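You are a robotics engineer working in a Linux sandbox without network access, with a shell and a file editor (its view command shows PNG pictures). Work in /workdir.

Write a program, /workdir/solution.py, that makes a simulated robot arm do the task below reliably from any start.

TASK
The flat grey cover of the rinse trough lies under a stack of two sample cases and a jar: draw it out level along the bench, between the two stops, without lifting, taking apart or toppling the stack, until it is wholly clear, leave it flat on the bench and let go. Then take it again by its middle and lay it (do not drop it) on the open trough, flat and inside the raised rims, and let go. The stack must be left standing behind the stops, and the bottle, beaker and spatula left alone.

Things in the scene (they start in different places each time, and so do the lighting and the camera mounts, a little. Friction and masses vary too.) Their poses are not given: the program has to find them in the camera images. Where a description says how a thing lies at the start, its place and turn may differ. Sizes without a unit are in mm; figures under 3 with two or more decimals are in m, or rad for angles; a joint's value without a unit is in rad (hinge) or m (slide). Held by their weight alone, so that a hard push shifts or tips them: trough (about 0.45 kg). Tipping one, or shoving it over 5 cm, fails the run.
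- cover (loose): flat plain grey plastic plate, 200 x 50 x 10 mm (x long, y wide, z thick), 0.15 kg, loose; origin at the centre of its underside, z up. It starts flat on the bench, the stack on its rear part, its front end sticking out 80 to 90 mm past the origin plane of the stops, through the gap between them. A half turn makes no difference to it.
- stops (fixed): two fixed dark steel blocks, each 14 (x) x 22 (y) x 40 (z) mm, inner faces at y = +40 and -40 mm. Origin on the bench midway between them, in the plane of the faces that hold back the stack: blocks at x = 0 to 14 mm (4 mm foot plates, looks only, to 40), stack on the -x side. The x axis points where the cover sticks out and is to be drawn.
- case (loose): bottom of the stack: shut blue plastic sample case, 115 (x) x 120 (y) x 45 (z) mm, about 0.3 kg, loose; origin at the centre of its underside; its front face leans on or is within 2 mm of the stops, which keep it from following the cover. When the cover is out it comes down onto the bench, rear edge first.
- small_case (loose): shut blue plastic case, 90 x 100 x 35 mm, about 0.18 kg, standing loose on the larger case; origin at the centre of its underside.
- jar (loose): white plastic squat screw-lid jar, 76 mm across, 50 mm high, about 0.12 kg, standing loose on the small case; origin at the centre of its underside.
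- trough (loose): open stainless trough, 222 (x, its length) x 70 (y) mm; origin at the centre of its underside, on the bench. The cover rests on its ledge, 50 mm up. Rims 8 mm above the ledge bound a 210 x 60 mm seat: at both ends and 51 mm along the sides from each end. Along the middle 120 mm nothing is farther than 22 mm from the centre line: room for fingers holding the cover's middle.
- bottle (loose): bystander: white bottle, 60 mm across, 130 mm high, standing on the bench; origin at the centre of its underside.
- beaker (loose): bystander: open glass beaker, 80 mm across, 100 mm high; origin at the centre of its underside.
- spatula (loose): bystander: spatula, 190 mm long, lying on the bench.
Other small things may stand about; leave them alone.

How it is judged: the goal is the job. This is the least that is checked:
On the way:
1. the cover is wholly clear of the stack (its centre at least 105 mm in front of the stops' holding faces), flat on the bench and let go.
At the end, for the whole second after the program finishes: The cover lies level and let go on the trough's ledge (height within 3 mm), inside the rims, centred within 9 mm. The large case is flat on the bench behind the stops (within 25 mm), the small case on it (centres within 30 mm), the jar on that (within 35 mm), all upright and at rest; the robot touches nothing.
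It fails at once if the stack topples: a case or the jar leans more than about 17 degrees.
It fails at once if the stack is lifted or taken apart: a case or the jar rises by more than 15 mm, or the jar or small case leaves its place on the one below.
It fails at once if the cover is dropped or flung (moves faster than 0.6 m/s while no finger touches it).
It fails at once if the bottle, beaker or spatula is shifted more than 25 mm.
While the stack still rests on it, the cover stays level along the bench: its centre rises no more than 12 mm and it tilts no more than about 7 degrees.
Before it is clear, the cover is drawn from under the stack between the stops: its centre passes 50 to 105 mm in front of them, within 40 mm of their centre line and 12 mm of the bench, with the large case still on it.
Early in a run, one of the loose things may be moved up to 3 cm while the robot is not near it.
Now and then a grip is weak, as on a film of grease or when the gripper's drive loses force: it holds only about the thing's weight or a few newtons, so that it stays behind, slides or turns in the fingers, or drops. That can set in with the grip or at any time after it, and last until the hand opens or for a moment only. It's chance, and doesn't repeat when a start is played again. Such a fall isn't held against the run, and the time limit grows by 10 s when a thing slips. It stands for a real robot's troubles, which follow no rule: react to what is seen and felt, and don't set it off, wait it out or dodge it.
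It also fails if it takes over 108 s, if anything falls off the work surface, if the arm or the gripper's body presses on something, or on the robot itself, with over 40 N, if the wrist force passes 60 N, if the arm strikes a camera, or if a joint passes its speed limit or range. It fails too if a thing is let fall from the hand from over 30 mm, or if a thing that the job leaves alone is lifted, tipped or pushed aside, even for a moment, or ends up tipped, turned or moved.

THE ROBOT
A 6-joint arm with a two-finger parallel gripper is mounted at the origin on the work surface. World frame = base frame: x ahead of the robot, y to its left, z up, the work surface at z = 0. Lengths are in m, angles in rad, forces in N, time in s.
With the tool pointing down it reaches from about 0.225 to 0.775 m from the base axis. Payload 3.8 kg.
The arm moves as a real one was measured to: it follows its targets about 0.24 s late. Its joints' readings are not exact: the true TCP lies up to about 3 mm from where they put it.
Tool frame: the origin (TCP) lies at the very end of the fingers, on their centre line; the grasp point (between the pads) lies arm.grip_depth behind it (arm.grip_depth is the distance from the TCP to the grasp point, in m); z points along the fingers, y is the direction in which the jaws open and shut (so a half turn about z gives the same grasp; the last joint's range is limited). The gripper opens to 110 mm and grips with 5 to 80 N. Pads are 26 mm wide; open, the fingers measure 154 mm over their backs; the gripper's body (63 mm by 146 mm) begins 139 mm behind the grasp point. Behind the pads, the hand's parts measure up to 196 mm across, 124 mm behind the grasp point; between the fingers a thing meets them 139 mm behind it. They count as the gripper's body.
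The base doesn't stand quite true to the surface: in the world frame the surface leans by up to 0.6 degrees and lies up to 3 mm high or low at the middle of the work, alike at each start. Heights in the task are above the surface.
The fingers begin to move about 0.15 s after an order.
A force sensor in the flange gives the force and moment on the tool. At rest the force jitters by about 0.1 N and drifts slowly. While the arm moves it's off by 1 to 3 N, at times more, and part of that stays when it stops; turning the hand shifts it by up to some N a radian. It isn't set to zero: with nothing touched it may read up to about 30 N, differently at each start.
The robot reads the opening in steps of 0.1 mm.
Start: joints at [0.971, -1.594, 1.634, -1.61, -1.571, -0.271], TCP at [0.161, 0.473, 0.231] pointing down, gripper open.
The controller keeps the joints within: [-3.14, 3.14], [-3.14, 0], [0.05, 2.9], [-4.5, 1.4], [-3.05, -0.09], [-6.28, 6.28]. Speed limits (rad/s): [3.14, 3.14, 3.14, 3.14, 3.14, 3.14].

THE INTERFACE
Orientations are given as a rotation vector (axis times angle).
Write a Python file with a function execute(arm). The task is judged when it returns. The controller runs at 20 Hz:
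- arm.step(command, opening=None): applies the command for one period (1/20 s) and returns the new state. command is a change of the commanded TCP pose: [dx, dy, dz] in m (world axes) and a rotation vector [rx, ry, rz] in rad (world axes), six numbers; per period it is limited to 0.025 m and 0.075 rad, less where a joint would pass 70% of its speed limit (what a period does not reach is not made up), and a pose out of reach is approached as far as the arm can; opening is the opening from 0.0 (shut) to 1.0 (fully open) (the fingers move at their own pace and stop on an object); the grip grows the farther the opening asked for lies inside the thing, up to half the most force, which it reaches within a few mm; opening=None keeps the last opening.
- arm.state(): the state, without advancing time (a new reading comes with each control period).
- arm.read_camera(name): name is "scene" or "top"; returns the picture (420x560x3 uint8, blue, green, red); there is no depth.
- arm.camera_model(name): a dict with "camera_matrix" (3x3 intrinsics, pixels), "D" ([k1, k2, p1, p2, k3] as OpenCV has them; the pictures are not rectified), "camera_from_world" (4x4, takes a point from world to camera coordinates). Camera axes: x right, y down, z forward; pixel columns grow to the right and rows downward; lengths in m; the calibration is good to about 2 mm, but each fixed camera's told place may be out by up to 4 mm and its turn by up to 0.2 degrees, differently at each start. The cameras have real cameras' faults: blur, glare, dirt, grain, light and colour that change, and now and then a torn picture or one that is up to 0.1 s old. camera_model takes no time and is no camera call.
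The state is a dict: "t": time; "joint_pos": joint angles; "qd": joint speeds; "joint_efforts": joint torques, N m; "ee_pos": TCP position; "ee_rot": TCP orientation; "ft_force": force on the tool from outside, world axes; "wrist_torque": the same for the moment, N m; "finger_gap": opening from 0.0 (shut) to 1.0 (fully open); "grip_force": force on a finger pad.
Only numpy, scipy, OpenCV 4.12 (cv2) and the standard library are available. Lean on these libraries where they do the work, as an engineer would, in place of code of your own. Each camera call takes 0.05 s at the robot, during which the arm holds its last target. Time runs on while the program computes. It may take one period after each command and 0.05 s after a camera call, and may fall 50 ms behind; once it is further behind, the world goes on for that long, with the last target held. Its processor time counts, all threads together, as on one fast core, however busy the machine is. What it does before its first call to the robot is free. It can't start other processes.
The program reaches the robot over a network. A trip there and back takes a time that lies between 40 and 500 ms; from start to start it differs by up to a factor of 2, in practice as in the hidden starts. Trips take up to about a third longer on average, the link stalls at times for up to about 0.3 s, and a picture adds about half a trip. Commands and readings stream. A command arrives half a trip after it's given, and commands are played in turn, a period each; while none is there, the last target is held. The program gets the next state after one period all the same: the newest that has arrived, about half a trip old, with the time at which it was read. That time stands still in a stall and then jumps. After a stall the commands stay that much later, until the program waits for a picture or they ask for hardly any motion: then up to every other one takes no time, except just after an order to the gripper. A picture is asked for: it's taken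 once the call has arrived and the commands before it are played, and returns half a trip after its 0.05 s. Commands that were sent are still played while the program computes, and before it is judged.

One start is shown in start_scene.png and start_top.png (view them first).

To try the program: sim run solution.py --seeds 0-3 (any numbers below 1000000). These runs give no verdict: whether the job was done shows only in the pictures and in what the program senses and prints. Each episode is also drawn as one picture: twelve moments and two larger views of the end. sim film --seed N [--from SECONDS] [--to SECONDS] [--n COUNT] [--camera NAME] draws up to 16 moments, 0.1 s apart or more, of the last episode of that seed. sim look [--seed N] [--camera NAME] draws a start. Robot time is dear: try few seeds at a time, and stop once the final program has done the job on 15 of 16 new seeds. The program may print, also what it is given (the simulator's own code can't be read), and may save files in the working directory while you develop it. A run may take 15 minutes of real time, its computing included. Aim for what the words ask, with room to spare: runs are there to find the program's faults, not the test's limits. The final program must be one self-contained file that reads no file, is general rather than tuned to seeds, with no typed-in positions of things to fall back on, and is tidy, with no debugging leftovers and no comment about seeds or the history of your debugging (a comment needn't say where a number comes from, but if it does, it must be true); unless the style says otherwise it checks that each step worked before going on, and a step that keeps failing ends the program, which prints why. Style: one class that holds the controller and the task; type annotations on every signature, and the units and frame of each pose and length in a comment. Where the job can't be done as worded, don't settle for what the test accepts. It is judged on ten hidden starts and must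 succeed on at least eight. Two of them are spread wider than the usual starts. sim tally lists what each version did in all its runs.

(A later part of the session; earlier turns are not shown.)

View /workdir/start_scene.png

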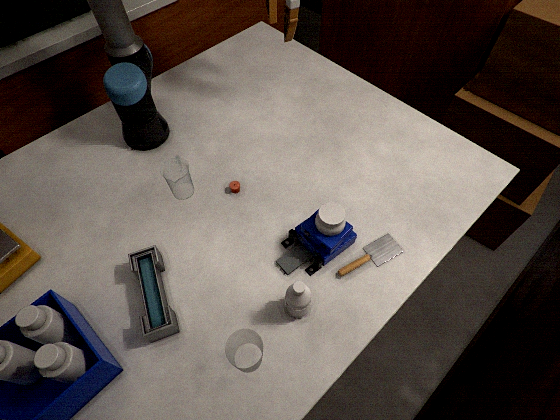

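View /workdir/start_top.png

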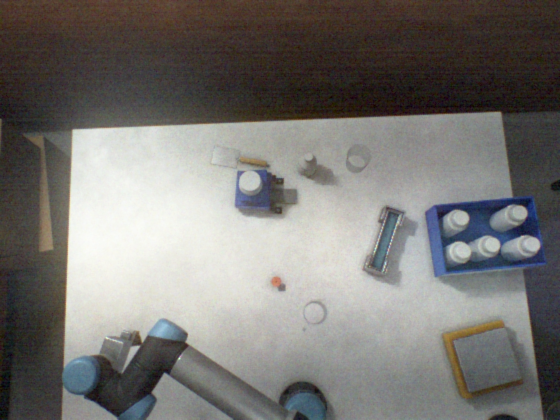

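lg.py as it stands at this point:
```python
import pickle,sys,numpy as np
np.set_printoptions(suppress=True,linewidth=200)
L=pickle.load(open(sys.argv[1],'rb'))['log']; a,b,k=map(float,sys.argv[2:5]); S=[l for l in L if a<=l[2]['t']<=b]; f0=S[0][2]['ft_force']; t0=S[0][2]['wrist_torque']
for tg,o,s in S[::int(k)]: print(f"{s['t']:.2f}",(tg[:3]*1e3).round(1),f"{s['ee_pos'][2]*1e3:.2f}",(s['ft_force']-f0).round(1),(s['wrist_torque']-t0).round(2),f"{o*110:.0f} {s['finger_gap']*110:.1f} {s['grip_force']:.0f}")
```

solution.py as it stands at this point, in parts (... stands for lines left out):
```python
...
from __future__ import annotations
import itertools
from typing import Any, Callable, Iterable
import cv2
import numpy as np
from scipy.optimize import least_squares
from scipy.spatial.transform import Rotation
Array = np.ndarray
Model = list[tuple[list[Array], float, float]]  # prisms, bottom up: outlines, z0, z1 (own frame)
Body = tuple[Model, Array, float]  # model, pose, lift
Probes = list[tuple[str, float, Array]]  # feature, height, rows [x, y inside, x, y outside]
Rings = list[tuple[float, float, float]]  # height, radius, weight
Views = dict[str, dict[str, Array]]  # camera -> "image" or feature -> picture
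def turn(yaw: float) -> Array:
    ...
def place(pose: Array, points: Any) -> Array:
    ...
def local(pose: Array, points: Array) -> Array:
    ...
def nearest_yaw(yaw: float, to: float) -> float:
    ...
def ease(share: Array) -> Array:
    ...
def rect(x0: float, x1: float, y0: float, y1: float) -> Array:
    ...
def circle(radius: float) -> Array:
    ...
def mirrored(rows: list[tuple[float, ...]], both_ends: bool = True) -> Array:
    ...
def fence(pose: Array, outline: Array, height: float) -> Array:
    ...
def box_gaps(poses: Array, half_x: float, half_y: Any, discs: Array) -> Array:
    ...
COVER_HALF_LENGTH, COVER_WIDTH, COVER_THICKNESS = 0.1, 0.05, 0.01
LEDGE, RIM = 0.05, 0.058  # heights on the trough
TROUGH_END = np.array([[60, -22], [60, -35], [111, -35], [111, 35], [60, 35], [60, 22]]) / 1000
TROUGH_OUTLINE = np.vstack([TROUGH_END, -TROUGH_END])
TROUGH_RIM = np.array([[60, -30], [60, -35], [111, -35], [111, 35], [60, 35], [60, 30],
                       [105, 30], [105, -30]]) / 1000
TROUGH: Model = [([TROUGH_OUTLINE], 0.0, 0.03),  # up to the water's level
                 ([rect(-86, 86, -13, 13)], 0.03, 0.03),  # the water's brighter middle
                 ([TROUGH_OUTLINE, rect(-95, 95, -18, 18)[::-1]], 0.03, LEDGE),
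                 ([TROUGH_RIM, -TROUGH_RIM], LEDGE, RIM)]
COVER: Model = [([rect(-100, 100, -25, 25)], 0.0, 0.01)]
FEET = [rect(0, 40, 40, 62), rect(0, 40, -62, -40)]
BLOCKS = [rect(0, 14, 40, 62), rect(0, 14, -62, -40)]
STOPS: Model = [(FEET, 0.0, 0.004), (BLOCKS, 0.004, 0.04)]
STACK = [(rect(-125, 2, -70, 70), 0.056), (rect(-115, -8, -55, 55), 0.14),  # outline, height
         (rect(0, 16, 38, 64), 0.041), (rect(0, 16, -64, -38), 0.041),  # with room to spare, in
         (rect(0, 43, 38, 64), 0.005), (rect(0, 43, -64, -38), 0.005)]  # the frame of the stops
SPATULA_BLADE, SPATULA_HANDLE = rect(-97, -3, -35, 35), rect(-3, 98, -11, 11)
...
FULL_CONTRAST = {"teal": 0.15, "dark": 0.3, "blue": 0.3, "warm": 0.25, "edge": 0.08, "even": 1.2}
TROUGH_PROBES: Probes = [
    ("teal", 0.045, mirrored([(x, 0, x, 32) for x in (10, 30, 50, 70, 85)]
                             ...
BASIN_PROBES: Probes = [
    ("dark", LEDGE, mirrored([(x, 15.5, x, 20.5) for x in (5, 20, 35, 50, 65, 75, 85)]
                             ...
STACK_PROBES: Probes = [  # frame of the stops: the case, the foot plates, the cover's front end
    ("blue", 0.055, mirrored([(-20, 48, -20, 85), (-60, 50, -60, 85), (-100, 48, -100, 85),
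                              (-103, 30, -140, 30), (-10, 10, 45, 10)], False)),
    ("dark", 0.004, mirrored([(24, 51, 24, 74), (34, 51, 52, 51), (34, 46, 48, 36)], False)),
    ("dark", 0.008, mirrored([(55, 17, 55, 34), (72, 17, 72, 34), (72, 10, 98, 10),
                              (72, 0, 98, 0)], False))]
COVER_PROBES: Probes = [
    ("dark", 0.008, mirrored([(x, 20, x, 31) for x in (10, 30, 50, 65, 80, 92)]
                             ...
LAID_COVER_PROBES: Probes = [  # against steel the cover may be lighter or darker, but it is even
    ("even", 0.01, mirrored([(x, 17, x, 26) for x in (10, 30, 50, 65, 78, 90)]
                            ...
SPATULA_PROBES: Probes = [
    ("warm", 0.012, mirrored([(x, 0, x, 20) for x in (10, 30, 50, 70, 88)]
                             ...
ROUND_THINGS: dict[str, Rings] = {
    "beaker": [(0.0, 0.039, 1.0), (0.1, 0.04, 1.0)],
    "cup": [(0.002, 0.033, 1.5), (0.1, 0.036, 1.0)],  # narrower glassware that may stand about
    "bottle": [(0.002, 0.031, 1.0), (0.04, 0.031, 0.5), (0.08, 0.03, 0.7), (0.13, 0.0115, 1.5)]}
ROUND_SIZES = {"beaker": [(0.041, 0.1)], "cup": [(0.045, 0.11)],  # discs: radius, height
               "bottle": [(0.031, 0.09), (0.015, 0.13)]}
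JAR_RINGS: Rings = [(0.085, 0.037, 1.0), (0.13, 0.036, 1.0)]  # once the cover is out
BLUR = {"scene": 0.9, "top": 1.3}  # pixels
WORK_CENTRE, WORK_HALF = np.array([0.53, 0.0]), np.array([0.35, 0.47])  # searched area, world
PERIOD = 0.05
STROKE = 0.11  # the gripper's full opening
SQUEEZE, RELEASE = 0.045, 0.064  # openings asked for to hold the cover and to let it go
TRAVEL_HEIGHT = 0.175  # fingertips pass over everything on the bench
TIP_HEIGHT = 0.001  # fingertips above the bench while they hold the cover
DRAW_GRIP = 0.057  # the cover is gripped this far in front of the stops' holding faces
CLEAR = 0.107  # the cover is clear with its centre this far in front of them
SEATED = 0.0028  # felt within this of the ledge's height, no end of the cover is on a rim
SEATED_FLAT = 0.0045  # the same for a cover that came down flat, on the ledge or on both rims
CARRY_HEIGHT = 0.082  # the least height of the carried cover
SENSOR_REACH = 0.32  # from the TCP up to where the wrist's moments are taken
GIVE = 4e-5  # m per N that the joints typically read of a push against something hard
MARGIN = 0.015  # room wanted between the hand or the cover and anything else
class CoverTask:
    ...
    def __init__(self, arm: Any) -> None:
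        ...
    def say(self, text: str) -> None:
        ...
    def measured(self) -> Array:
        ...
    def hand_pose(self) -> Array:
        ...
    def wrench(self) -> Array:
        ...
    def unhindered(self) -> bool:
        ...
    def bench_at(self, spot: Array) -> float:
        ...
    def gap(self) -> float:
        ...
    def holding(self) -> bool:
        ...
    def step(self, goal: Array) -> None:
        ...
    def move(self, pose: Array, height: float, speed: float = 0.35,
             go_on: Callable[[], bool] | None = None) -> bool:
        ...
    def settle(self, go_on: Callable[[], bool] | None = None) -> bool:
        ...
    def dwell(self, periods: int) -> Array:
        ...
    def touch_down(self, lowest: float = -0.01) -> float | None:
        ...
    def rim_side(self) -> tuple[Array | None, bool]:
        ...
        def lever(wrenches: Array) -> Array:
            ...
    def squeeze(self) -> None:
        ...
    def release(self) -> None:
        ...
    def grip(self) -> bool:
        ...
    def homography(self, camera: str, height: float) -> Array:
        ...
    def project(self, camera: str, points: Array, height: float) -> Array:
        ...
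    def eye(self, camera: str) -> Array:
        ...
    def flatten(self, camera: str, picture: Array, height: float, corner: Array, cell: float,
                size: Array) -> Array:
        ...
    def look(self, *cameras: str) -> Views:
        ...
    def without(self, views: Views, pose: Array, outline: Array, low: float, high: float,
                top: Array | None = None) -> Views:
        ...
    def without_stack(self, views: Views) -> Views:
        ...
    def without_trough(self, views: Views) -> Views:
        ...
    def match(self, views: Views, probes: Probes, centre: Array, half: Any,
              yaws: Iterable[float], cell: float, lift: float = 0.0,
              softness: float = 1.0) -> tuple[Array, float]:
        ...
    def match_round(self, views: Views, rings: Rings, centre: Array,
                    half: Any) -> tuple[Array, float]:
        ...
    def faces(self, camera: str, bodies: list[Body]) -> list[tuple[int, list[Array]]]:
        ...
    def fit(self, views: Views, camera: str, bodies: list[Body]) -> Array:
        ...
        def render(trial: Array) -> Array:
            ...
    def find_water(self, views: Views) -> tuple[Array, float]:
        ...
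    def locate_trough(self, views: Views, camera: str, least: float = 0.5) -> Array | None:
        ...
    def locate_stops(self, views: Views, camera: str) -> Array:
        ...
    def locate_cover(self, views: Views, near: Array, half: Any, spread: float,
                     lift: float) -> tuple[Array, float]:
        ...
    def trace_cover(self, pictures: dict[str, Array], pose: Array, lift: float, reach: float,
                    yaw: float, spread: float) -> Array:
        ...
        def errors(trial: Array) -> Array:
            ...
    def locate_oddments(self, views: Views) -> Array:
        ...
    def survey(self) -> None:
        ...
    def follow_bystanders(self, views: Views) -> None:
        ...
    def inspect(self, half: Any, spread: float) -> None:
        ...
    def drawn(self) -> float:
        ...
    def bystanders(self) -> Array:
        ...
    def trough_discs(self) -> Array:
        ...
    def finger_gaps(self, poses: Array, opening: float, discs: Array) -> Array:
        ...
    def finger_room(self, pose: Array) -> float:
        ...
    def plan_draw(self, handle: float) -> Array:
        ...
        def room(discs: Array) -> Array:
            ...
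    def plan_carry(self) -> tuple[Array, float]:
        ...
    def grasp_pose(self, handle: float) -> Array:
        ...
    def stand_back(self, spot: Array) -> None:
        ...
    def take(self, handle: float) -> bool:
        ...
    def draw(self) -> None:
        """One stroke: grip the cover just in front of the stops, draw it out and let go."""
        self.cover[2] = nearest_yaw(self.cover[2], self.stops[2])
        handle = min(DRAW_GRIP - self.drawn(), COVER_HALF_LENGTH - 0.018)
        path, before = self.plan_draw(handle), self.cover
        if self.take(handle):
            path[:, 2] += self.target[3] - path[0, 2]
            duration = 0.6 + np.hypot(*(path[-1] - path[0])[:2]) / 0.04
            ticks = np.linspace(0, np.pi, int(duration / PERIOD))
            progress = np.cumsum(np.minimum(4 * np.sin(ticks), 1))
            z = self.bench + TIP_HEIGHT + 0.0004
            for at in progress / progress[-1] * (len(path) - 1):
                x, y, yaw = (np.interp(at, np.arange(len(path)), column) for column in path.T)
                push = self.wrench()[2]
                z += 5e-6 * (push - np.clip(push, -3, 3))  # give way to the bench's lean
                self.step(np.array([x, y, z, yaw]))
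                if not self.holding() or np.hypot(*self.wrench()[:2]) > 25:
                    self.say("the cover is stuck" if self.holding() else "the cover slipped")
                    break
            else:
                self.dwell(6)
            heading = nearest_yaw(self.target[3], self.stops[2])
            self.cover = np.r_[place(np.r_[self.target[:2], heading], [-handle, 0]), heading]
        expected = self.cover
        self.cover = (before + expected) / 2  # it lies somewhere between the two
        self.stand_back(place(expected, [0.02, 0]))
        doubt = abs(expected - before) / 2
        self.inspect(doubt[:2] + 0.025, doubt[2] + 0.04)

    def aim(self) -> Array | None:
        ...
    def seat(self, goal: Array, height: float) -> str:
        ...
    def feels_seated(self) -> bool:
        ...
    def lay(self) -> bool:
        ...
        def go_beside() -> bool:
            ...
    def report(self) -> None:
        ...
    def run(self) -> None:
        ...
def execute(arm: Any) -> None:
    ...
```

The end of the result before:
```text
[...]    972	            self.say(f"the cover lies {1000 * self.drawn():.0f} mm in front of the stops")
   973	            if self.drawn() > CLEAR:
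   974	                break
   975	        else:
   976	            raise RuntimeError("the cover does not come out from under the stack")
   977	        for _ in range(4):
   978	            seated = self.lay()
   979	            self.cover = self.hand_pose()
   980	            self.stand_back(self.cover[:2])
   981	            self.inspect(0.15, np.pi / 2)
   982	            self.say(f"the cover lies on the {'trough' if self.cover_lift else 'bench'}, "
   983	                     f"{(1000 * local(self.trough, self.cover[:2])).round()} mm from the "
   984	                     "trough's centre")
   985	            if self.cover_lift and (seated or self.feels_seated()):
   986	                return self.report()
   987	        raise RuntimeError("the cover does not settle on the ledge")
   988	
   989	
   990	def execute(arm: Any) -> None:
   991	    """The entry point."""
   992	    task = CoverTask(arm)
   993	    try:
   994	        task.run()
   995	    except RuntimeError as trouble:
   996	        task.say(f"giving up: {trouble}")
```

```bash
cd /workdir && sed -n 252,300p solution.py; echo ......; sed -n 732,775p solution.py; cat ed.py; cat tail.py; cat ba.py
```

```text
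    def dwell(self, periods: int) -> Array:
        """Hold the target; returns the wrench and the TCP's world z of each period."""
        readings = []
        for _ in range(periods):
            self.step(self.target)
            readings.append(np.r_[self.wrench(), self.state["ee_pos"][2]])
        return np.array(readings)

    def touch_down(self, lowest: float = -0.01) -> float | None:
        """Creep down until the hand is borne, and ease off. Returns the fingertips' height at
        the contact, or None if they get down to the height lowest or the load is lost."""
        self.zero = self.zero + self.dwell(4).mean(axis=0)[:6]
        held, self.felt = self.holding(), np.zeros((1, 7))
        for _ in range(400):
            z, push = self.measured()[2], self.wrench()[2]
            self.felt = np.vstack([self.felt, np.r_[self.wrench(), z]])
            if push > 5.0:
                self.step(np.r_[self.target[:2], z + push * GIVE, self.target[3]])
                self.felt = np.vstack([self.felt, self.dwell(3)])
                # Follow the line of height against force back to no force.
                pushes, zs = self.felt[-6:][self.felt[-6:, 2] > 3][:, [2, 6]].T
                rest = pushes - pushes.mean()
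                give = (0.5 * GIVE - rest @ (zs - zs.mean())) / (0.5 + rest @ rest)
                return zs.mean() + np.clip(give, 0, 5 * GIVE) * pushes.mean() - self.bench
            if z < self.bench + lowest + 0.0005 or (held and not self.holding()):
                break
            # The target leads the reading by 2 mm at most, which bounds the force at any delay.
            lower = max(self.target[2] - 0.0003, z - 0.002, self.bench + lowest)
            self.step(np.r_[self.target[:2], min(self.target[2], lower), self.target[3]])
        return None

    def rim_side(self) -> tuple[Array | None, bool]:
        """From the last touch_down with the cover held: the side [x, y] (unit step, frame of
        the hand) on which it bore, if that is clear, and whether it pivoted in the fingers."""
        felt = (self.felt - self.felt[self.felt[:, 2] < 0.7][-12:].mean(axis=0))[:, :6]

        def lever(wrenches: Array) -> Array:
            """Where the upward force acts: [x, y] in the frame of the hand."""
            fx, fy, fz, mx, my, _ = wrenches.mean(axis=0)
            arm = np.array([-my - SENSOR_REACH * fx, mx - SENSOR_REACH * fy]) / max(fz, 1.0)
            return arm @ turn(self.target[3])

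        light = felt[(felt[:, 2] > 1.2) & (felt[:, 2] < 5)]
        pivoted = len(light) > 5
        if pivoted and abs(lever(light)[0]) > 0.055:
            return np.array([np.sign(lever(light)[0]), 0]), pivoted
        across = lever(felt[-4:])[1]
        return (np.array([0, np.sign(across)]) if abs(across) > 0.01 else None), pivoted

......
    def plan_draw(self, handle: float) -> Array:
        """TCP poses that draw the cover, held at x = handle in its frame, clear of the stack:
        straight if there is room, else swung about the gap between the stops."""
        x0, y0 = local(self.stops, self.cover[:2])
        yaw0 = nearest_yaw(self.cover[2] - self.stops[2], 0.0)
        offset0 = y0 - (x0 - 0.007) * np.tan(yaw0)  # of the cover's axis in the gap
        options = np.array(list(itertools.product(
            (0.113, 0.12, 0.128, 0.136), np.radians(np.arange(-26, 27, 2)),
            (-0.007, 0.0, 0.007), (0.4, 0.7, 1.0))))
        end, swing, offset, ramp = options.T[..., None]
        share = np.linspace(0, 1, 13)
        blend = ease(share / ramp)
        x, yaw = x0 + (end - x0) * share, yaw0 + (swing - yaw0) * blend  # frame of the stops
        y = offset0 + (offset - offset0) * blend + (x - 0.007) * np.tan(yaw)
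        yaw = yaw + self.stops[2]
        covers = np.dstack([place(self.stops, np.dstack([x, y])), yaw])
        hands = covers + handle * np.dstack([np.cos(yaw), np.sin(yaw), 0 * yaw])

        def room(discs: Array) -> Array:
            """The least clearance of each option, the later grip by the middle included."""
            discs = discs[box_gaps(np.r_[place(self.stops, [0.14, 0]), self.stops[2]],
                                   0.11, 0.12, discs) < 0.04]
            return np.hstack([
                box_gaps(covers[:, 1:], COVER_HALF_LENGTH, COVER_WIDTH / 2, discs),
                self.finger_gaps(hands[:, 1:], COVER_WIDTH, discs),
                self.finger_gaps(np.stack([hands[:, -1], covers[:, -1]], axis=1), RELEASE, discs),
            ]).min(axis=(1, 2), initial=0.1)

        blocks = np.vstack([fence(self.stops, block, 0.04) for block in BLOCKS])
        to_blocks = box_gaps(covers[:, 1:], COVER_HALF_LENGTH, COVER_WIDTH / 2, blocks)
        to_others = room(self.bystanders())
        to_trough = room(self.trough_discs())
        rear = end - COVER_HALF_LENGTH * np.cos(swing) - COVER_WIDTH / 2 * abs(np.sin(swing))
        shortfalls = np.c_[MARGIN - to_others, 0.4 * (MARGIN - to_trough),
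                           3 * (0.005 - to_blocks.min(axis=(1, 2))), 3 * (0.011 - rear),
                           5 * (np.where(x < 0.105, abs(y), 0).max(axis=1) - 0.036)]
        unwanted = np.c_[0.015 * swing / ramp ** 0.5, 0.2 * offset, 0.1 * (0.136 - end)]
        best = np.argmin((np.maximum(shortfalls, 0) ** 2).sum(axis=1) + (unwanted ** 2).sum(axis=1))
        self.say(f"drawing to {1000 * end[best, 0]:.0f} mm, swung by "
                 f"{np.degrees(swing[best, 0]):.0f} deg; room {1000 * to_others[best]:.0f} mm "
                 f"to bystanders and {1000 * to_trough[best]:.0f} mm to the trough")
        return hands[best]

    def plan_carry(self) -> tuple[Array, float]:
s=open('solution.py').read()
def rep(a,b,n=1):
    global s
    assert s.count(a)==n,(s.count(a),a); s=s.replace(a,b)
def between(a,b,new):
    global s
    i=s.index(a); j=s.index(b,i); s=s[:i]+new+s[j:]
def save(): open('solution.py','w').write(s)


class Spy:
    def __init__(s,arm): s.a=arm; s.log=[]; s.pics=[]; s.task=None
    def state(s): return s.a.state()
    def camera_model(s,n): return s.a.camera_model(n)
    def step(s,c,o=None):
        st=s.a.step(c,o); s.log.append((s.task.target.copy(),o,st)); return st
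    def read_camera(s,n):
        im=s.a.read_camera(n); T=s.task
        s.pics.append(dict(n=n,im=im,st=s.a.state(),**{k:copy.deepcopy(getattr(T,k)) for k in('target','bench','cameras','stops','trough','cover','cover_lift')})); return im
import copy,pickle,time,traceback
def execute(arm):
    raw={n:arm.camera_model(n) for n in BLUR}; spy=Spy(arm); task=spy.task=CoverTask(spy)
    if 'HOOK' in globals(): HOOK(task)
    try: task.run()
    except RuntimeError as e: task.say(f'giving up: {e}')
    except Exception: traceback.print_exc()
    finally:
        name=f'/workdir/logs/{time.time():.2f}.pkl'; print(name,'bench',task.bench)
        pickle.dump(dict(log=spy.log,pics=spy.pics,raw=raw),open(name,'wb'))
import pickle,sys,cv2,numpy as np
R=[]
for f in sys.argv[1:]:
    P=[p for p in pickle.load(open(f,'rb'))['pics'] if p['n']=='scene']
    a,b=[np.median([p['im'] for p in Q],0)[120:390,70:430] for Q in(P[:3],P[-3:])]
    a,b=[np.clip(x*170/np.median(x),0,255).astype(np.uint8) for x in(a,b)]
    g=[cv2.cvtColor(x,cv2.COLOR_BGR2GRAY) for x in(a,b)]
    R.append(np.hstack([cv2.resize(x,None,fx=2.6,fy=2.6,interpolation=cv2.INTER_CUBIC) for x in(b,np.dstack([g[1],g[1],g[0]]))]))
cv2.imwrite('z.png',np.vstack(R[:2])); cv2.imwrite('z1.png',np.vstack(R[2:]))
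```

```bash
cd /workdir && cat t6.py; cat off.py; ls data | head -50
```

```text
from off import *
import solution,inspect,textwrap
src=textwrap.dedent(inspect.getsource(CoverTask.plan_draw))
V={'base':src,'wide':src.replace('-26, 27','-34, 35').replace('x < 0.105','x < 0.085'),'fast':src.replace('(0.4, 0.7, 1.0)','(0.25,0.4,0.55,0.7,1.0)'),'off':src.replace('(-0.007, 0.0, 0.007)','(-0.01,-0.005,0,0.005,0.01)'),'nofing':src.replace('self.finger_gaps(hands[:, 1:], COVER_WIDTH, discs),','').replace('hands[:, -1], covers','covers[:, -1], covers')}
for f in('s124','s121','s106','s148','s139'):
    T=CoverTask(Fake(pickle.load(open(f'data/{f}.pkl','rb')))); T.settle=T.move=lambda *a:None
    with contextlib.redirect_stdout(io.StringIO()): T.survey(); T.inspect(.04,.04)
    print(f,[(k,(local(T.stops,p)*1e3).round()) for k,p in T.rounds])
    for k,s in V.items():
        g=dict(vars(solution)); exec(s,g); print(k,end=' '); g['plan_draw'](T,DRAW_GRIP-T.drawn())
import pickle,glob,time,sys,io,contextlib,numpy as np,cv2
from multiprocessing import Pool
from solution import *
cv2.setNumThreads(1)
class Fake:
    def __init__(s,d): s.d=d; s.n=0
    def state(s): return {'t':0,'ee_pos':np.array([.161,.473,.231]),'ee_rot':np.array([-1.828,2.555,0]),'ft_force':np.zeros(3),'finger_gap':1.}
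    def camera_model(s,n): return s.d['models'][n]
    def read_camera(s,n): s.n+=1; L=s.d['img'][n]; return L[s.n%len(L)]
def run(f):
    d=pickle.load(open(f,'rb')); T=CoverTask(Fake(d)); T.settle=T.move=lambda *a:None; b=io.StringIO()
    with contextlib.redirect_stdout(b):
        t0=time.time(); T.survey(); t1=time.time(); b.truncate(0); b.seek(0); T.inspect(.04,.04); t2=time.time()
        T.cover[2]=nearest_yaw(T.cover[2],T.stops[2]); h=min(DRAW_GRIP-T.drawn(),.082); P=T.plan_draw(h); t3=time.time(); op=T.finger_room(P[0])
        c=np.r_[place(P[-1],[-h,0]),P[-1][2]]; T.target=np.r_[c[:2],0,c[2]]; stop,ht=T.plan_carry()
    corner=np.array([.2,-.5]); im=d['img']['top'][0]; im=np.clip(im*(170/np.median(im[150:300,150:350])),0,255).astype(np.uint8)
    o=T.flatten('top',im,0,corner,.002,np.array([350,470])).copy()
    px=lambda p:np.rint((p-corner)/.002).astype(np.int32)
    for x,y,r,_ in np.vstack([T.bystanders(),fence(T.trough,TROUGH_OUTLINE,0)]): cv2.circle(o,tuple(map(int,px(np.array([x,y])))),int(r/.002),(0,0,255))
    for p,col in((T.cover,(0,255,255)),(c,(0,160,0)),(stop,(255,0,255))): cv2.polylines(o,[px(place(p,COVER[0][0][0]))],True,col)
    cv2.polylines(o,[px(place(P[-1],rect(-13,13,-54,54)))],True,(0,160,0))
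    o=cv2.resize(np.ascontiguousarray(o.transpose(1,0,2)[::-1,::-1]),None,fx=.7,fy=.7,interpolation=cv2.INTER_AREA); cv2.putText(o,f[5:9],(5,15),0,.5,(0,0,0))
    return f"{f[5:9]} {(local(T.stops,place(T.cover,[.1,0]))*1e3).round(0)} {np.degrees(T.cover[2]-T.stops[2]):.1f} {b.getvalue().strip()[6:]} op {op:.3f} h {ht:.3f} g{len(T.rounds)} o{len(T.oddments)} {t1-t0:.1f} {t2-t1:.1f} {t3-t2:.1f}",o
if __name__=='__main__':
  fs=sorted(glob.glob('data/*.pkl'))
  with Pool(4) as p: R=p.map(run,fs)
  for i,r in enumerate(R): print(i,r[0])
  cv2.imwrite('z.png',np.vstack([np.hstack([r[1] for r in R[i:i+6]]) for i in range(0,36,6)]))
c1799222446.683.pkl
c1799222446.825.pkl
c1799222446.960.pkl
c1799222447.705.pkl
c1799222468.433.pkl
c1799222468.841.pkl
c1799222469.053.pkl
c1799222469.182.pkl
c1799222473.818.pkl
c1799222474.330.pkl
c1799222474.386.pkl
c1799222474.921.pkl
c1799222478.520.pkl
c1799222479.778.pkl
c1799222479.910.pkl
c1799222480.774.pkl
c1799222484.374.pkl
c1799222485.399.pkl
c1799222485.462.pkl
c1799222486.442.pkl
s106.pkl
s112.pkl
s116.pkl
s121.pkl
s122.pkl
s123.pkl
s124.pkl
s128.pkl
s132.pkl
s138.pkl
s139.pkl
s140.pkl
s144.pkl
s148.pkl
s152.pkl
s156.pkl
```

```bash
cd /workdir && cp solution.py sol_before_halt.py && python3 - <<'E'
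exec(open('ed.py').read())
rep('''        straight if there is room, else swung about the gap between the stops."""''',
'''        straight if there is room, else swung about the gap between the stops. Where the hand
        itself lacks room, they stop halfway, for the rest to be drawn with a grip further back."""''')
rep('''            (-0.007, 0.0, 0.007), (0.4, 0.7, 1.0))))
        end, swing, offset, ramp = options.T[..., None]''','''            (-0.007, 0.0, 0.007), (0.3, 0.6, 1.0), (0, 1) if x0 < 0.02 else (0,))))
        end, swing, offset, ramp, halt = options.T[..., None]''')
rep('''        hands = covers + handle * np.dstack([np.cos(yaw), np.sin(yaw), 0 * yaw])
''','''        first = (halt == 0) | (x < DRAW_GRIP + 0.006)
        hands = covers + np.where(first, handle, 0.01)[..., None] * np.dstack(
            [np.cos(yaw), np.sin(yaw), 0 * yaw])
''')
rep('''0.2 * offset, 0.1 * (0.136 - end)]''','''0.2 * offset, 0.1 * (0.136 - end),
                         0.006 * halt]''')
rep('''f"drawing to {1000 * end[best, 0]:.0f} mm, swung by "''','''f"drawing to {1000 * x[best, first[best]][-1]:.0f} mm, swung by "''')
rep('return hands[best]','return hands[best, first[best]]')
rep('''        handle = min(DRAW_GRIP - self.drawn(), COVER_HALF_LENGTH - 0.018)
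''','''        swing = abs(self.cover[2] - self.stops[2])  # brings one finger nearer to its stop
        handle = min(DRAW_GRIP + 0.025 * swing - self.drawn(), COVER_HALF_LENGTH - 0.018)
''')
save()
E
python3 off.py | cut -c1-170
```

```text
0 c179 [82. -0.] -0.5  drawing to 136 mm, swung by 0 deg; room 98 mm to bystanders and 100 mm to the trough op 0.168 h 0.082 g3 o60 18.7 8.0 0.0
1 c179 [85. -1.] -0.4  drawing to 136 mm, swung by 0 deg; room 50 mm to bystanders and 100 mm to the trough op 0.084 h 0.082 g3 o63 18.6 9.0 0.2
2 c179 [89. -3.] -1.9  drawing to 136 mm, swung by 0 deg; room 40 mm to bystanders and 100 mm to the trough op 0.084 h 0.082 g3 o64 19.2 7.0 0.1
3 c179 [92.  2.] -1.4  drawing to 136 mm, swung by 0 deg; room 92 mm to bystanders and 100 mm to the trough op 0.114 h 0.082 g3 o64 20.0 8.2 0.1
4 c179 [89. -2.] -0.2  drawing to 136 mm, swung by 8 deg; room 15 mm to bystanders and 100 mm to the trough op 0.131 h 0.082 g3 o63 16.4 7.8 0.0
5 c179 [89. -4.] -0.6  drawing to 136 mm, swung by 0 deg; room 42 mm to bystanders and 100 mm to the trough op 0.109 h 0.082 g3 o59 19.1 7.5 0.1
6 c179 [83.  2.] -0.0  drawing to 136 mm, swung by 0 deg; room 83 mm to bystanders and 100 mm to the trough op 0.107 h 0.082 g3 o61 18.6 7.5 0.1
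7 c179 [84. -5.] -0.8  drawing to 136 mm, swung by 0 deg; room 53 mm to bystanders and 100 mm to the trough op 0.105 h 0.082 g2 o63 18.6 4.5 0.1
8 c179 [88. -1.] -0.3  drawing to 113 mm, swung by -6 deg; room 14 mm to bystanders and 100 mm to the trough op 0.092 h 0.115 g3 o55 14.6 7.2 0.1
9 c179 [91.  4.] 2.5  drawing to 136 mm, swung by -14 deg; room 12 mm to bystanders and 31 mm to the trough op 0.045 h 0.082 g3 o63 19.3 8.8 0.1
10 c179 [ 85. -10.] 0.6  drawing to 113 mm, swung by -2 deg; room 99 mm to bystanders and 8 mm to the trough op 0.128 h 0.082 g3 o62 17.1 7.6 0.2
11 c179 [82.  0.] -0.3  drawing to 128 mm, swung by 14 deg; room 14 mm to bystanders and 100 mm to the trough op 0.066 h 0.082 g3 o62 16.9 7.1 0.1
12 c179 [83. -7.] -0.8  drawing to 113 mm, swung by 0 deg; room 20 mm to bystanders and 100 mm to the trough op 0.161 h 0.082 g3 o61 19.5 6.9 0.1
13 c179 [79.  1.] -0.1  drawing to 136 mm, swung by 0 deg; room 42 mm to bystanders and 100 mm to the trough op 0.064 h 0.082 g3 o63 17.1 7.5 0.1
14 c179 [86. -0.] 0.6  drawing to 136 mm, swung by 0 deg; room 98 mm to bystanders and 100 mm to the trough op 0.135 h 0.082 g2 o59 20.0 4.8 0.1
15 c179 [87. -4.] -0.3  drawing to 54 mm, swung by -16 deg; room 24 mm to bystanders and 8 mm to the trough op 0.069 h 0.155 g2 o62 18.7 8.5 0.7
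16 c179 [87. -4.] 0.7  drawing to 136 mm, swung by 0 deg; room 15 mm to bystanders and 100 mm to the trough op 0.094 h 0.082 g2 o57 17.7 8.2 0.1
17 c179 [90. -1.] 0.1  drawing to 136 mm, swung by 14 deg; room 15 mm to bystanders and 100 mm to the trough op 0.065 h 0.082 g3 o63 18.4 8.1 0.1
18 c179 [86. -2.] 0.6  drawing to 136 mm, swung by 0 deg; room 22 mm to bystanders and 100 mm to the trough op 0.046 h 0.082 g3 o63 17.3 8.1 0.1
19 c179 [85. -2.] -0.3  drawing to 136 mm, swung by 0 deg; room 35 mm to bystanders and 100 mm to the trough op 0.134 h 0.082 g3 o58 18.4 7.1 0.0
20 s106 [92. -5.] -1.0  drawing to 128 mm, swung by -22 deg; room 10 mm to bystanders and 100 mm to the trough op 0.065 h 0.082 g3 o60 18.2 7.6 0.1
21 s112 [81. -3.] -1.5  drawing to 136 mm, swung by 20 deg; room 15 mm to bystanders and 100 mm to the trough op 0.140 h 0.082 g2 o59 14.9 7.4 0.0
22 s116 [84.  2.] 1.6  drawing to 136 mm, swung by 0 deg; room 26 mm to bystanders and 100 mm to the trough op 0.087 h 0.082 g3 o62 20.5 6.0 0.0
23 s121 [85.  1.] 0.6  drawing to 120 mm, swung by -16 deg; room 6 mm to bystanders and 100 mm to the trough op 0.034 h 0.115 g3 o61 19.3 9.5 0.1
24 s122 [91. -2.] -1.2  drawing to 113 mm, swung by -6 deg; room 71 mm to bystanders and 6 mm to the trough op 0.116 h 0.082 g2 o62 18.6 5.5 0.3
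25 s123 [83.  2.] -0.8  drawing to 136 mm, swung by 0 deg; room 23 mm to bystanders and 100 mm to the trough op 0.117 h 0.082 g3 o64 15.8 8.6 0.0
26 s124 [88.  3.] 0.5  drawing to 61 mm, swung by -14 deg; room 5 mm to bystanders and 100 mm to the trough op 0.069 h 0.155 g3 o59 18.6 8.9 0.1
27 s128 [81.  0.] 0.1  drawing to 136 mm, swung by 0 deg; room 83 mm to bystanders and 100 mm to the trough op 0.117 h 0.082 g3 o63 18.4 6.8 0.1
28 s132 [87.  4.] 0.8  drawing to 136 mm, swung by 0 deg; room 88 mm to bystanders and 100 mm to the trough op 0.119 h 0.082 g3 o63 17.9 8.5 0.2
29 s138 [89. -0.] -1.2  drawing to 113 mm, swung by -6 deg; room 13 mm to bystanders and 100 mm to the trough op 0.111 h 0.105 g3 o62 16.7 4.1 0.2
30 s139 [90. -6.] -0.6  drawing to 62 mm, swung by 0 deg; room 14 mm to bystanders and -1 mm to the trough op 0.046 h 0.155 g2 o62 18.2 8.3 0.5
31 s140 [84. -3.] -1.1  drawing to 136 mm, swung by 0 deg; room 59 mm to bystanders and 100 mm to the trough op 0.152 h 0.082 g2 o61 17.8 7.8 0.0
32 s144 [83. -3.] -0.2  drawing to 136 mm, swung by 0 deg; room 53 mm to bystanders and 100 mm to the trough op 0.105 h 0.082 g3 o62 16.0 4.0 0.0
33 s148 [84.  2.] -0.4  drawing to 120 mm, swung by -16 deg; room 12 mm to bystanders and 100 mm to the trough op 0.039 h 0.082 g3 o48 17.8 8.3 0.1
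34 s152 [86.  1.] 0.5  drawing to 128 mm, swung by 0 deg; room 39 mm to bystanders and 17 mm to the trough op 0.075 h 0.082 g3 o58 17.7 7.5 0.2
35 s156 [84.  1.] 0.2  drawing to 136 mm, swung by 0 deg; room 22 mm to bystanders and 100 mm to the trough op 0.089 h 0.082 g3 o55 14.6 5.2 0.0
```

```bash
cd /workdir && uptime; nproc; cat solution.py tail.py > dev.py; sim run dev.py --seeds 124,139,121 2>&1 | tail -70
```

```text
 08:44:45 up 44 min,  0 users,  load average: 12.85, 8.22, 3.97
4
seed 124: ran (71.58 s, 2.76 s of it while the program computed)
  peaks (forces smoothed over 0.04 s; joint_speed as a share of its limit): {'wrist_N': 16.14, 'joint_speed': 0.42}
  printed:
      2.7 s  stops at [0.666 0.161 4.855], trough at [ 0.499 -0.349  2.939]
      8.7 s  drawing to 61 mm, swung by -14 deg; room 6 mm to bystanders and 100 mm to the trough
     22.1 s  the cover lies 60 mm in front of the stops
     22.1 s  drawing to 120 mm, swung by -14 deg; room 5 mm to bystanders and 100 mm to the trough
     34.8 s  the cover lies 119 mm in front of the stops
     56.6 s  the cover's centre is seen [3.9 2.3] mm from the hand's
     64.4 s  the cover is borne +0.2 mm from the ledge's height
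     68.5 s  the cover lies on the trough, [-1. -0.] mm from the trough's centre
     70.1 s  done: the cover is on the ledge, and the stack's jar is at [-62.  -6.] mm from the stops
    /workdir/logs/1799225134.88.pkl bench 0.0037369892039218937
seed 139: ran (56.73 s, 2.77 s of it while the program computed)
  peaks (forces smoothed over 0.04 s; joint_speed as a share of its limit): {'wrist_N': 19.1, 'joint_speed': 0.26}
  printed:
      2.3 s  stops at [0.498 0.149 4.445], trough at [ 0.44  -0.102  0.41 ]
      7.6 s  drawing to 62 mm, swung by -2 deg; room 10 mm to bystanders and -17 mm to the trough
     20.9 s  the cover lies 59 mm in front of the stops
     20.9 s  drawing to 113 mm, swung by -2 deg; room 10 mm to bystanders and -17 mm to the trough
     33.2 s  the cover lies 108 mm in front of the stops
     43.9 s  the cover's centre is seen [2.2 0.9] mm from the hand's
     49.8 s  the cover is borne +0.1 mm from the ledge's height
     53.7 s  the cover lies on the trough, [-1. -0.] mm from the trough's centre
     55.2 s  done: the cover is on the ledge, and the stack's jar is at [-82.  21.] mm from the stops
    /workdir/logs/1799225128.45.pkl bench 0.0010133280801046252
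seed 121: ran (47.9 s, 2.74 s of it while the program computed)
  peaks (forces smoothed over 0.04 s; joint_speed as a share of its limit): {'wrist_N': 15.16, 'joint_speed': 0.28}
  printed:
      2.5 s  stops at [0.636 0.084 4.763], trough at [ 0.545 -0.315  0.048]
      8.7 s  drawing to 120 mm, swung by -16 deg; room 5 mm to bystanders and 100 mm to the trough
     23.4 s  the cover lies 124 mm in front of the stops
     34.3 s  the cover's centre is seen [-3.   1.9] mm from the hand's
     41.0 s  the cover is borne +0.7 mm from the ledge's height
     44.9 s  the cover lies on the trough, [2. 2.] mm from the trough's centre
     46.5 s  done: the cover is on the ledge, and the stack's jar is at [-68. -21.] mm from the stops
    /workdir/logs/1799225119.90.pkl bench 0.0029814209223208393
seed 121 drawn, picture: /workdir/pics/film_58_121.png
seed 124 drawn, picture: /workdir/pics/film_58_124.png
seed 139 drawn, picture: /workdir/pics/film_58_139.png
3 run
```

```bash
cd /workdir && python3 ba.py logs/1799225134.88.pkl logs/1799225128.45.pkl logs/1799225119.90.pkl; python3 lg.py logs/1799225134.88.pkl 34 58 10
```

View /workdir/z.png

```text
35.25 [601.   56.9 177.2] 177.20 [0. 0. 0.] [0. 0. 0.] 64 63.9 0
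35.74 [650.7  38.8 177.2] 177.22 [-1.2  0.1 -0.7] [ 0.04  0.08 -0.02] 64 63.9 0
36.25 [651.9  38.4 114.9] 175.23 [-0.1 -0.1  0.5] [-0.02 -0.08 -0.03] 64 63.9 0
36.75 [651.9  38.4  72.2] 107.94 [ 0.1 -0.1 -0.2] [-0.01 -0.02 -0.02] 64 63.9 0
37.23 [651.9  38.4  72.2] 73.23 [-0.7 -0.4  0.1] [-0.01  0.   -0.02] 64 63.9 0
37.74 [651.9  38.4  71.6] 72.21 [-0.4 -0.   0. ] [-0.01  0.   -0.03] 64 63.9 0
38.25 [651.9  38.4  69.8] 71.40 [-0.3  0.1  0.2] [-0.01  0.   -0.  ] 64 63.9 0
38.75 [651.9  38.4  68. ] 69.71 [-0.8 -0.4 -0.3] [ 0.   -0.02 -0.01] 64 63.9 0
39.25 [651.9  38.4  66.3] 67.97 [-0.3 -0.3 -0.3] [ 0.01 -0.02 -0.02] 64 63.9 0
39.75 [651.9  38.4  64.6] 66.24 [-0.6 -0.2 -0. ] [-0.01 -0.02 -0.01] 64 63.9 0
40.25 [651.9  38.4  62.9] 64.53 [-0.5 -0.6  0.3] [-0.01 -0.01 -0.01] 64 63.9 0
40.73 [651.9  38.4  61.2] 62.88 [-0.6 -0.3  0.3] [ 0.   -0.01 -0.03] 64 63.9 0
41.25 [651.9  38.4  59.5] 61.14 [-0.2  0.1  0.6] [ 0.01  0.01 -0.02] 64 63.9 0
41.75 [651.9  38.4  57.8] 59.44 [-0.6 -0.1  0.4] [-0.01 -0.01 -0.01] 64 63.9 0
42.24 [651.9  38.4  56.1] 57.76 [-0.4 -0.4  0.1] [-0.    0.   -0.01] 64 63.9 0
42.74 [651.9  38.4  54.4] 56.07 [-0.3 -0.3  0.3] [-0.   -0.01 -0.  ] 64 63.9 0
43.25 [651.9  38.4  52.7] 54.35 [-0.5  0.1  0.5] [-0.   -0.   -0.02] 64 63.9 0
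43.75 [651.9  38.4  51. ] 52.64 [-0.8 -0.3  0.2] [-0.01  0.   -0.01] 64 63.9 0
44.25 [651.9  38.4  50.2] 50.95 [-0.5 -0.2 -0.1] [-0.01 -0.01 -0.02] 64 63.9 0
44.74 [651.9  38.4  47.2] 50.22 [-0.8  0.   0. ] [-0.01  0.   -0.01] 64 63.9 0
45.25 [651.9  38.4  35.7] 46.67 [-0.7  0.3 -0.1] [-0.01 -0.01 -0.02] 64 63.9 0
45.75 [651.9  38.4  21. ] 35.13 [-0.3 -0.2  0.6] [-0.01 -0.   -0.02] 64 63.9 0
46.25 [651.9  38.4   9.4] 20.70 [-1.  -0.1 -0.1] [ 0.   -0.01 -0.02] 64 63.9 0
46.73 [651.9  38.4   6.5] 9.77 [-0.3  0.2  0.3] [-0.01  0.01  0.  ] 64 63.9 0
47.23 [651.9  38.4   6.5] 6.55 [-0.1 -0.4 -0.1] [-0.  0.  0.] 64 63.9 0
47.75 [651.9  38.4   4.5] 6.28 [-0.5 -0.1  0.1] [ 0.   -0.   -0.02] 64 63.9 0
48.25 [651.9  38.4   2.7] 4.45 [-0.3 -0.1  0. ] [ 0.   -0.01 -0.02] 64 63.9 0
48.75 [651.9  38.4   1. ] 2.70 [-0.1 -0.3  0.3] [ 0.   -0.01 -0.01] 64 63.9 0
49.25 [651.9  38.4   2.3] 1.72 [-4.3  0.2 10.8] [ 0.1   1.24 -0.02] 64 63.9 5
49.75 [651.9  38.4   3.5] 2.57 [-0.5  0.   0.1] [ 0.01  0.11 -0.  ] 45 63.9 0
50.24 [651.9  38.4   4.6] 3.30 [-0.6 -0.3 -1.9] [ 0.02 -0.03 -0.01] 45 47.2 40
50.75 [651.9  38.4  36.2] 6.05 [-0.7 -0.5 -2.3] [ 0.01 -0.04 -0.02] 45 47.2 40
51.25 [651.9  38.4  92. ] 38.36 [-0.2  0.  -2.2] [ 0.   -0.03 -0.02] 45 47.2 40
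51.74 [651.9  38.4 145.1] 92.47 [-0.1  0.1 -2.6] [ 0.02 -0.05 -0.01] 45 47.2 40
52.25 [651.9  38.4 168.7] 145.12 [-0.6  0.1 -1.3] [-0.   -0.02 -0.01] 45 47.2 40
52.75 [638.1  -1.9 168.7] 167.45 [-0.3  0.7 -1.9] [ 0.06 -0.04 -0.03] 45 47.2 40
53.25 [606.9 -93.2 168.7] 168.59 [-0.2  1.6 -2. ] [ 0.07 -0.02 -0.02] 45 47.2 40
53.74 [ 573.4 -191.1  168.7] 168.63 [-0.9  2.3 -2.6] [0.02 0.02 0.03] 45 47.2 40
54.25 [ 552.8 -251.3  168.7] 168.59 [-3.   2.1 -1.3] [-0.05  0.07  0.2 ] 45 47.2 40
54.75 [ 551.4 -255.4  168.7] 168.56 [-4.5  1.3 -1.8] [-0.09  0.1   0.33] 45 47.2 40
57.02 [ 551.  -256.   168.7] 168.58 [-3.8  2.4 -1.7] [-0.01  0.09  0.36] 45 47.2 40
57.52 [ 521.3 -308.3  168.7] 168.59 [-3.9  2.8 -2. ] [0.09 0.04 0.34] 45 47.2 40
```

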